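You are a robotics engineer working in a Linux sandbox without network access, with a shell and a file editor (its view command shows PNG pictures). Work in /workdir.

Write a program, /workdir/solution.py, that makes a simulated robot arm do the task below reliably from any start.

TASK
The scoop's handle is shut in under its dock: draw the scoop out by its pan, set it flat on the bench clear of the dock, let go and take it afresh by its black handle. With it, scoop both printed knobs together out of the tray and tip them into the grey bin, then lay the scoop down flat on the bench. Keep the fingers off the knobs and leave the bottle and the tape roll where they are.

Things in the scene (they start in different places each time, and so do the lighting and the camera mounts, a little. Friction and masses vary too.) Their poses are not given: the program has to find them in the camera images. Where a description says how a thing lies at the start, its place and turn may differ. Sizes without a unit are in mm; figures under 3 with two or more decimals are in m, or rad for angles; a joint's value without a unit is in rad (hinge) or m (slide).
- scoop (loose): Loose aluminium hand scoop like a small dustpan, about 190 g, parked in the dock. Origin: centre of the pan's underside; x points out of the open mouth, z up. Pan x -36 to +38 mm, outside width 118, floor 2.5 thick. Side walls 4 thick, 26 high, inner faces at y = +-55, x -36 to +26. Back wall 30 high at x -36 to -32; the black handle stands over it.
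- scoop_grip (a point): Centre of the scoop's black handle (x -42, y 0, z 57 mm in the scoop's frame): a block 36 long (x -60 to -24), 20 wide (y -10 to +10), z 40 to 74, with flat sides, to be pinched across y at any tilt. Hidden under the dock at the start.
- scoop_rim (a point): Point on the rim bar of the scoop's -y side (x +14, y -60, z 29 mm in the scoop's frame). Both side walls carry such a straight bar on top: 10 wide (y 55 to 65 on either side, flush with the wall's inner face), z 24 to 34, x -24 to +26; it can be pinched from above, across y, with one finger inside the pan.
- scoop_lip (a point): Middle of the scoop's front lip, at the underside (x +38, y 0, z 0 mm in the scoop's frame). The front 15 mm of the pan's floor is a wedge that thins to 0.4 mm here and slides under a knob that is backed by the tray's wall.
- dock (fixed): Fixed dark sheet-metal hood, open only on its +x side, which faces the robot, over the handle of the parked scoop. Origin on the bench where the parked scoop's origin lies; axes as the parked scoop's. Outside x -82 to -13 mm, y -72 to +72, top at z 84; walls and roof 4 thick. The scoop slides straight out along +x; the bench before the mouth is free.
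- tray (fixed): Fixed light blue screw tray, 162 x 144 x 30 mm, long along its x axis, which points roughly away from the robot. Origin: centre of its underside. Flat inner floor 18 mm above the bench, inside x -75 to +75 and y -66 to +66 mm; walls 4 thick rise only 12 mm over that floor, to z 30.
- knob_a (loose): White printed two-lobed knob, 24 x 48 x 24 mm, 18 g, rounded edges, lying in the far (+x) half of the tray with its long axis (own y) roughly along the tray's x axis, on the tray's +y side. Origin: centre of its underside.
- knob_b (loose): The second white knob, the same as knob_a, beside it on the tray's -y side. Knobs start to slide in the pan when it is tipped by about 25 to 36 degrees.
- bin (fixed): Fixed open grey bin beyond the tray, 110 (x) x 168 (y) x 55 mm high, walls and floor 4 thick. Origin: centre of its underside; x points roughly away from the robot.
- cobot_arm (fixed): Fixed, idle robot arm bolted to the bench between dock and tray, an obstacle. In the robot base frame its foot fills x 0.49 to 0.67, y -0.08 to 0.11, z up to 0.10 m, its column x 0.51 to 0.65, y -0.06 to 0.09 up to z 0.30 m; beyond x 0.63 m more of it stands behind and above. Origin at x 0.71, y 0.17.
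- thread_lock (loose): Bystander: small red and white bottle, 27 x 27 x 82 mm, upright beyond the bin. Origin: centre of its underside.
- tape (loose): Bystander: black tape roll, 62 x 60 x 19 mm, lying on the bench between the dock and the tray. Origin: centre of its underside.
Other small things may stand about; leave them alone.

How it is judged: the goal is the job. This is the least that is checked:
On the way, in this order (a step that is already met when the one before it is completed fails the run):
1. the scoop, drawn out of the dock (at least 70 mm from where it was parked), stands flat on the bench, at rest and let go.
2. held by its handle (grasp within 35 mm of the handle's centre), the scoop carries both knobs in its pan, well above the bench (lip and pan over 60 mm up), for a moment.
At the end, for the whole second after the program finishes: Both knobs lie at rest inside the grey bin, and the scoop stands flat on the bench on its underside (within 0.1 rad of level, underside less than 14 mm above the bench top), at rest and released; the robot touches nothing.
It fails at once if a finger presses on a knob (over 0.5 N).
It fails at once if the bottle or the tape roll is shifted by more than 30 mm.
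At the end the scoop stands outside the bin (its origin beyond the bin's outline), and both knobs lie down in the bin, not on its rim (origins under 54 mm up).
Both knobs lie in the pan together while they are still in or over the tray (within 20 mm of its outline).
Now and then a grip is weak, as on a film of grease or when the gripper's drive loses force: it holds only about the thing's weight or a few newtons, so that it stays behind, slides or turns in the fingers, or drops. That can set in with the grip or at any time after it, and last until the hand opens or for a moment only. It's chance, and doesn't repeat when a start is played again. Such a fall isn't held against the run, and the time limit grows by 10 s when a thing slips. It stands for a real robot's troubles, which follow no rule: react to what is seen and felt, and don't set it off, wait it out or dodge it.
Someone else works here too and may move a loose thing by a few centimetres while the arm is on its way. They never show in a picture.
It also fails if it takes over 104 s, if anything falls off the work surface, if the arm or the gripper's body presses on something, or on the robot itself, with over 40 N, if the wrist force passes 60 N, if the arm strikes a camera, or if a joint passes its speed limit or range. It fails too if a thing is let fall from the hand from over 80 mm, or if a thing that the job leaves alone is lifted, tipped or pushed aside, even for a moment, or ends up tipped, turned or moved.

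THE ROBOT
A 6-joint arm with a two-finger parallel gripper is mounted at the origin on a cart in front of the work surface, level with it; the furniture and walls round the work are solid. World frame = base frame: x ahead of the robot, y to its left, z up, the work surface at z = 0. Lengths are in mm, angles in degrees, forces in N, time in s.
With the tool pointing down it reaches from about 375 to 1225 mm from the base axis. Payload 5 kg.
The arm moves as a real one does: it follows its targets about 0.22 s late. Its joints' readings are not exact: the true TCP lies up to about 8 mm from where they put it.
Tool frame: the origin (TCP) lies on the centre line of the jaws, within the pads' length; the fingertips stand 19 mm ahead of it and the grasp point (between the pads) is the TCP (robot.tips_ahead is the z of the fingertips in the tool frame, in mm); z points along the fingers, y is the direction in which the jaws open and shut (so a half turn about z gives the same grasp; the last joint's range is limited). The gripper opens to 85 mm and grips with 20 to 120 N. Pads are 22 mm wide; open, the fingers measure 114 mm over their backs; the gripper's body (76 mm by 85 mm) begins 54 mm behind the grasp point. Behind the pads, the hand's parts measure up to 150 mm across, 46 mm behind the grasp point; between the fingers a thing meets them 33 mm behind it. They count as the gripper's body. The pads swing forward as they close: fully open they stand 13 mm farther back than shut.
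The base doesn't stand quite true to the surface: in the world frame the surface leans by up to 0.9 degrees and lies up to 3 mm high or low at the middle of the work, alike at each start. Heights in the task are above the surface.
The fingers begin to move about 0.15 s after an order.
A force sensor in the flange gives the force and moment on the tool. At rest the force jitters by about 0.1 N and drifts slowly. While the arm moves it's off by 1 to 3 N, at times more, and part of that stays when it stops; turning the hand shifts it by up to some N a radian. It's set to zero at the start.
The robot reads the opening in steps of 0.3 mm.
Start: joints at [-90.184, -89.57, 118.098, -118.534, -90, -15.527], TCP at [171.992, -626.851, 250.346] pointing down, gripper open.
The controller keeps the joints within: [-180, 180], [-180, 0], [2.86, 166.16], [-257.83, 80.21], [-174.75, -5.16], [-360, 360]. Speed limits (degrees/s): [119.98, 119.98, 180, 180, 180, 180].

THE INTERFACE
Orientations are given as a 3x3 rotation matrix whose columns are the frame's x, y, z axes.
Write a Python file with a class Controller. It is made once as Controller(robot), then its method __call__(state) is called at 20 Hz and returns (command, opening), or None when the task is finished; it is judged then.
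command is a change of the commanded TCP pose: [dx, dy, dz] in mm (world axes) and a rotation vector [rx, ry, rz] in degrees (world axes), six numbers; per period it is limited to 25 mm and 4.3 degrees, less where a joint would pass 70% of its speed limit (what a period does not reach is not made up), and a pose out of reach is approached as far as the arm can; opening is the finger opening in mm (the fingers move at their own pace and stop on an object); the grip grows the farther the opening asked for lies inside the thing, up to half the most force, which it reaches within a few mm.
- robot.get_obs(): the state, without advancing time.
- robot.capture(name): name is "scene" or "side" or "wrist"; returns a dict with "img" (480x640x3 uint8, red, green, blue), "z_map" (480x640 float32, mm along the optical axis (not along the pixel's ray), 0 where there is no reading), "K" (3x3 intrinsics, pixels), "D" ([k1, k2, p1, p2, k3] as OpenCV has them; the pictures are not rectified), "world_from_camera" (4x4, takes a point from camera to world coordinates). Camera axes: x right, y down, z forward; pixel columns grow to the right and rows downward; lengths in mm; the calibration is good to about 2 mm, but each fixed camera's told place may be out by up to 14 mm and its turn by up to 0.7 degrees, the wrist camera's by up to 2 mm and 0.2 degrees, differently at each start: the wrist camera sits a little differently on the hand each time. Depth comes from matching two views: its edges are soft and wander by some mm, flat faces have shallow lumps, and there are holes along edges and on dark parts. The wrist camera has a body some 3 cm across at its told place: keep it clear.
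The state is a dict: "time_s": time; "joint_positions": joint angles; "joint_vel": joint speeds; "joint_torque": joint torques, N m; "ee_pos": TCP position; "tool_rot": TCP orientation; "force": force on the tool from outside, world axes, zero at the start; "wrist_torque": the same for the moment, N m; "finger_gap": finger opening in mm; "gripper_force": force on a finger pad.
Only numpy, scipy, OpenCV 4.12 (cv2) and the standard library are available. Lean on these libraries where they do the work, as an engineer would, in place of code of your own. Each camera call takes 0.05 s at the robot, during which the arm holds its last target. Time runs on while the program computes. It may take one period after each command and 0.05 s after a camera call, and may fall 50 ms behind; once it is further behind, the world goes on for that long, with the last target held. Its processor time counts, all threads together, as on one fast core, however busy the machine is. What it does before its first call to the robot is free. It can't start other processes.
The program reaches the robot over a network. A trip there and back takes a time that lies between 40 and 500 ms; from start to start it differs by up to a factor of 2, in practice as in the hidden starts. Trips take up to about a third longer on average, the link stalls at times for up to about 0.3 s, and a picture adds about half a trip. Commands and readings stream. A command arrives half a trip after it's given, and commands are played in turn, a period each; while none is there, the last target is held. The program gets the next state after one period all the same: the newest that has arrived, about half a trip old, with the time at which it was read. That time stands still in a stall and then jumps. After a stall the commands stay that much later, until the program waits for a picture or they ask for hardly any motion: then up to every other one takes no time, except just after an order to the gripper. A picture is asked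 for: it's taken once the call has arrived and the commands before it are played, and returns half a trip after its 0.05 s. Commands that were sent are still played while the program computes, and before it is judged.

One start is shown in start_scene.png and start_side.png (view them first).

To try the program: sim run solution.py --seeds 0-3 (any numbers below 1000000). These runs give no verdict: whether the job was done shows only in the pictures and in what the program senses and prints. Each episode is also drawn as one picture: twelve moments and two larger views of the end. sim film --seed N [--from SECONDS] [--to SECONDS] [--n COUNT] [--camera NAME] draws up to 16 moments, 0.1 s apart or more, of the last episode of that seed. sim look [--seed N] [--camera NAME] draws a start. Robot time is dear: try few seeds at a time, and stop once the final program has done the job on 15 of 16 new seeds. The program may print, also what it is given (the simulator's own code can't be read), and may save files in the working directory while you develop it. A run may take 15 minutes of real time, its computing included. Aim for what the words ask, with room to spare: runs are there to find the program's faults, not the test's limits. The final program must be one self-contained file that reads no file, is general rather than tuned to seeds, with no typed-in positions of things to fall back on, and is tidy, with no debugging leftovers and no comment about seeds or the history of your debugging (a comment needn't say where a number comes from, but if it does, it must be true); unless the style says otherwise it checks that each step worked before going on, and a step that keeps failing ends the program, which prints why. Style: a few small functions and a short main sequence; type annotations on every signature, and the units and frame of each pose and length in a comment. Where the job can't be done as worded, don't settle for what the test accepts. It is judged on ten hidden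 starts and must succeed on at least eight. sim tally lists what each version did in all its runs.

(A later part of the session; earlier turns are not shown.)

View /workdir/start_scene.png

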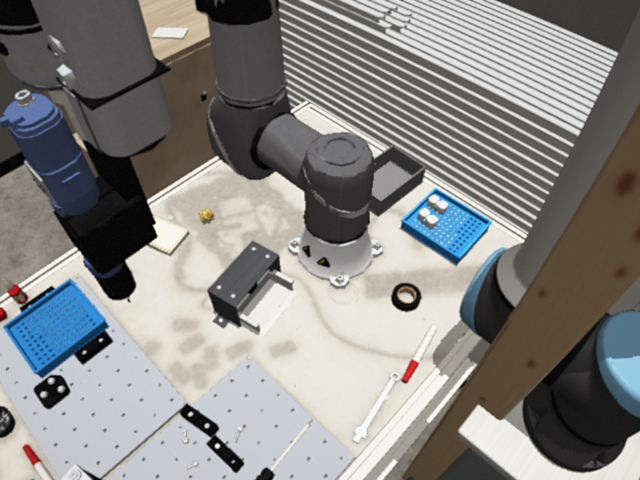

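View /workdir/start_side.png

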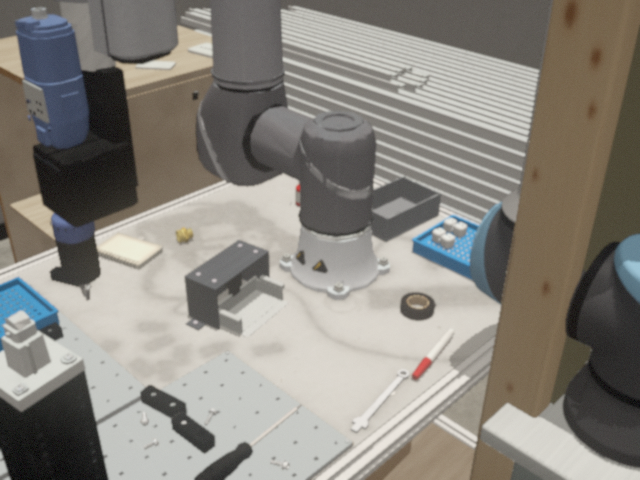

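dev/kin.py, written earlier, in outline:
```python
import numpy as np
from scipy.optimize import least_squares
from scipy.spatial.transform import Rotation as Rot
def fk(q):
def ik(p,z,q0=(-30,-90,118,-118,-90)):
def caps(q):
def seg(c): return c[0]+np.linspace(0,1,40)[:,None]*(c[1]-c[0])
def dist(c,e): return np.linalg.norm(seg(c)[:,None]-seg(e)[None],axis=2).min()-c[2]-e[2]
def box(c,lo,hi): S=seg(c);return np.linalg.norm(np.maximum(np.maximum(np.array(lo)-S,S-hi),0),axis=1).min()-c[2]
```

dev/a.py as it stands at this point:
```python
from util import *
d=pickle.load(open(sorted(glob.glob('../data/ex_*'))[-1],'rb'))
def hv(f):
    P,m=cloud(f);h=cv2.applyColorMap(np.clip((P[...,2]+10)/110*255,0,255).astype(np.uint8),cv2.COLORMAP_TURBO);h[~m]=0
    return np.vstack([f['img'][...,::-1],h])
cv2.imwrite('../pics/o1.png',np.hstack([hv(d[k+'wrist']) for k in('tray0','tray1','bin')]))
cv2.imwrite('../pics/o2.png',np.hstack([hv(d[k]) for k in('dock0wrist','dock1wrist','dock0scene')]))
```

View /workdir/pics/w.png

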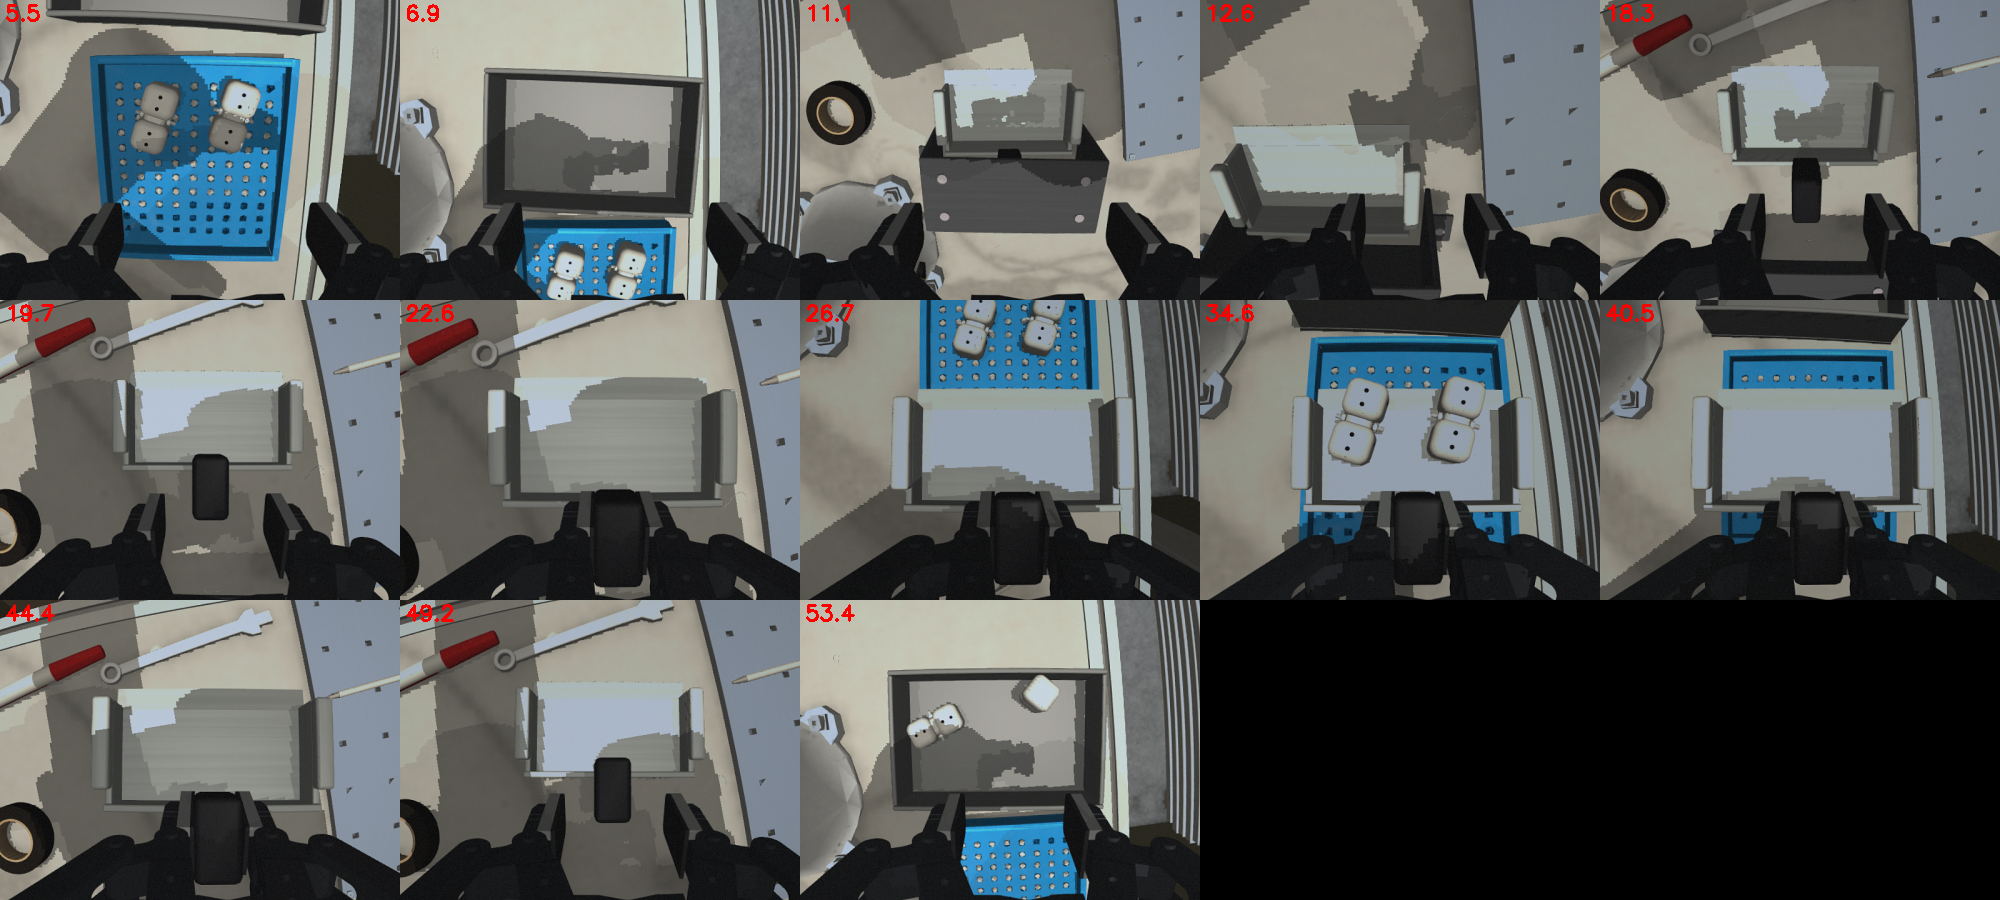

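```bash
cd /workdir/dev; cat > a.py <<'E'
from kin import *
for p in [(411,-205,101),(370,-170,100),(370,-250,100),(400,-170,140),(340,-170,150),(350,-170,76)]:
  for a in (-15,-25,-33): report(p,a)
for p in [(520,200,57),(520,240,57),(490,170,57)]: report(p,15);report(p,25)
for p in [(345,250,38),(360,200,38),(345,220,38)]: report(p,-18)
E
python3 a.py
```

```text
(411, -205, 101) -15 q [ -57. -102.  152. -148.  -77.] self 133 base w1 post 177 cobot 137 hand
(411, -205, 101) -25 q [ -63. -104.  157. -154.  -68.] self 87 base w1 post 163 cobot 141 hand
(411, -205, 101) -33 q [ -69. -104.  160. -159.  -59.] self 50 base w1 post 160 cobot 144 hand
(370, -170, 100) -15 q [ -60. -111.  157. -143.  -77.] self 82 base w1 post 199 cobot 141 hand
(370, -170, 100) -25 q [ -68. -115.  161. -146.  -67.] self 34 base w1 post 195 cobot 147 hand
(370, -170, 100) -33 q [ -76. -119.  165. -145.  -58.] self -2 base w1 post 195 cobot 151 hand
(370, -250, 100) -15 q [ -66. -104.  152. -144.  -76.] self 127 base w1 post 121 cobot 197 hand
(370, -250, 100) -25 q [ -73. -106.  157. -148.  -66.] self 86 base w1 post 115 cobot 201 hand
(370, -250, 100) -33 q [ -80. -107.  160. -149.  -58.] self 55 base w1 post 115 cobot 205 hand
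(400, -170, 140) -15 q [ -55. -112.  152. -139.  -78.] self 129 base w1 post 206 cobot 118 hand
(400, -170, 140) -25 q [ -62. -116.  157. -143.  -68.] self 80 base w1 post 196 cobot 123 hand
(400, -170, 140) -33 q [ -69. -119.  160. -145.  -59.] self 42 base w1 post 195 cobot 127 hand
(340, -170, 150) -15 q [ -65. -124.  155. -127.  -76.] self 95 base w1 post 195 cobot 166 hand
(340, -170, 150) -25 q [ -75. -131.  158. -124.  -66.] self 54 base w1 post 195 cobot 172 hand
(340, -170, 150) -33 q [ -84. -138.  161. -116.  -57.] self 27 base w1 post 195 cobot 176 hand
(350, -170, 76) -15 q [ -63. -111.  160. -146.  -77.] self 53 base w1 post 196 cobot 158 hand
(350, -170, 76) -25 q [ -73. -115.  164. -147.  -66.] self 6 base w1 post 195 cobot 163 hand
(350, -170, 76) -33 q [ -81. -120.  167. -143.  -57.] self -29 base w1 post 195 cobot 167 hand
(520, 200, 57) 15 q [   2.  -80.  129. -124.  -89.] self 332 up w1 post 375 cobot 5 w1
(520, 200, 57) 25 q [   2.  -76.  124. -113.  -89.] self 364 up w1 post 375 cobot 0 w1
(520, 240, 57) 15 q [   6.  -78.  128. -124.  -88.] self 341 up w1 post 375 cobot 0 w1
(520, 240, 57) 25 q [   6.  -75.  122. -112.  -88.] self 371 up w1 post 375 cobot 0 w1
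(490, 170, 57) 15 q [  -0.  -83.  133. -125.  -90.] self 306 up w1 post 375 cobot 31 w1
(490, 170, 57) 25 q [  -0.  -79.  128. -114.  -90.] self 340 up w1 post 375 cobot 3 w1
(345, 250, 38) -18 q [  15.  -90.  159. -177.  -95.] self 70 base w1 post 375 cobot 194 hand
(360, 200, 38) -18 q [   5.  -92.  161. -177.  -92.] self 47 base w1 post 375 cobot 151 hand
(345, 220, 38) -18 q [   9.  -92.  161. -177.  -93.] self 48 base w1 post 375 cobot 175 hand
```

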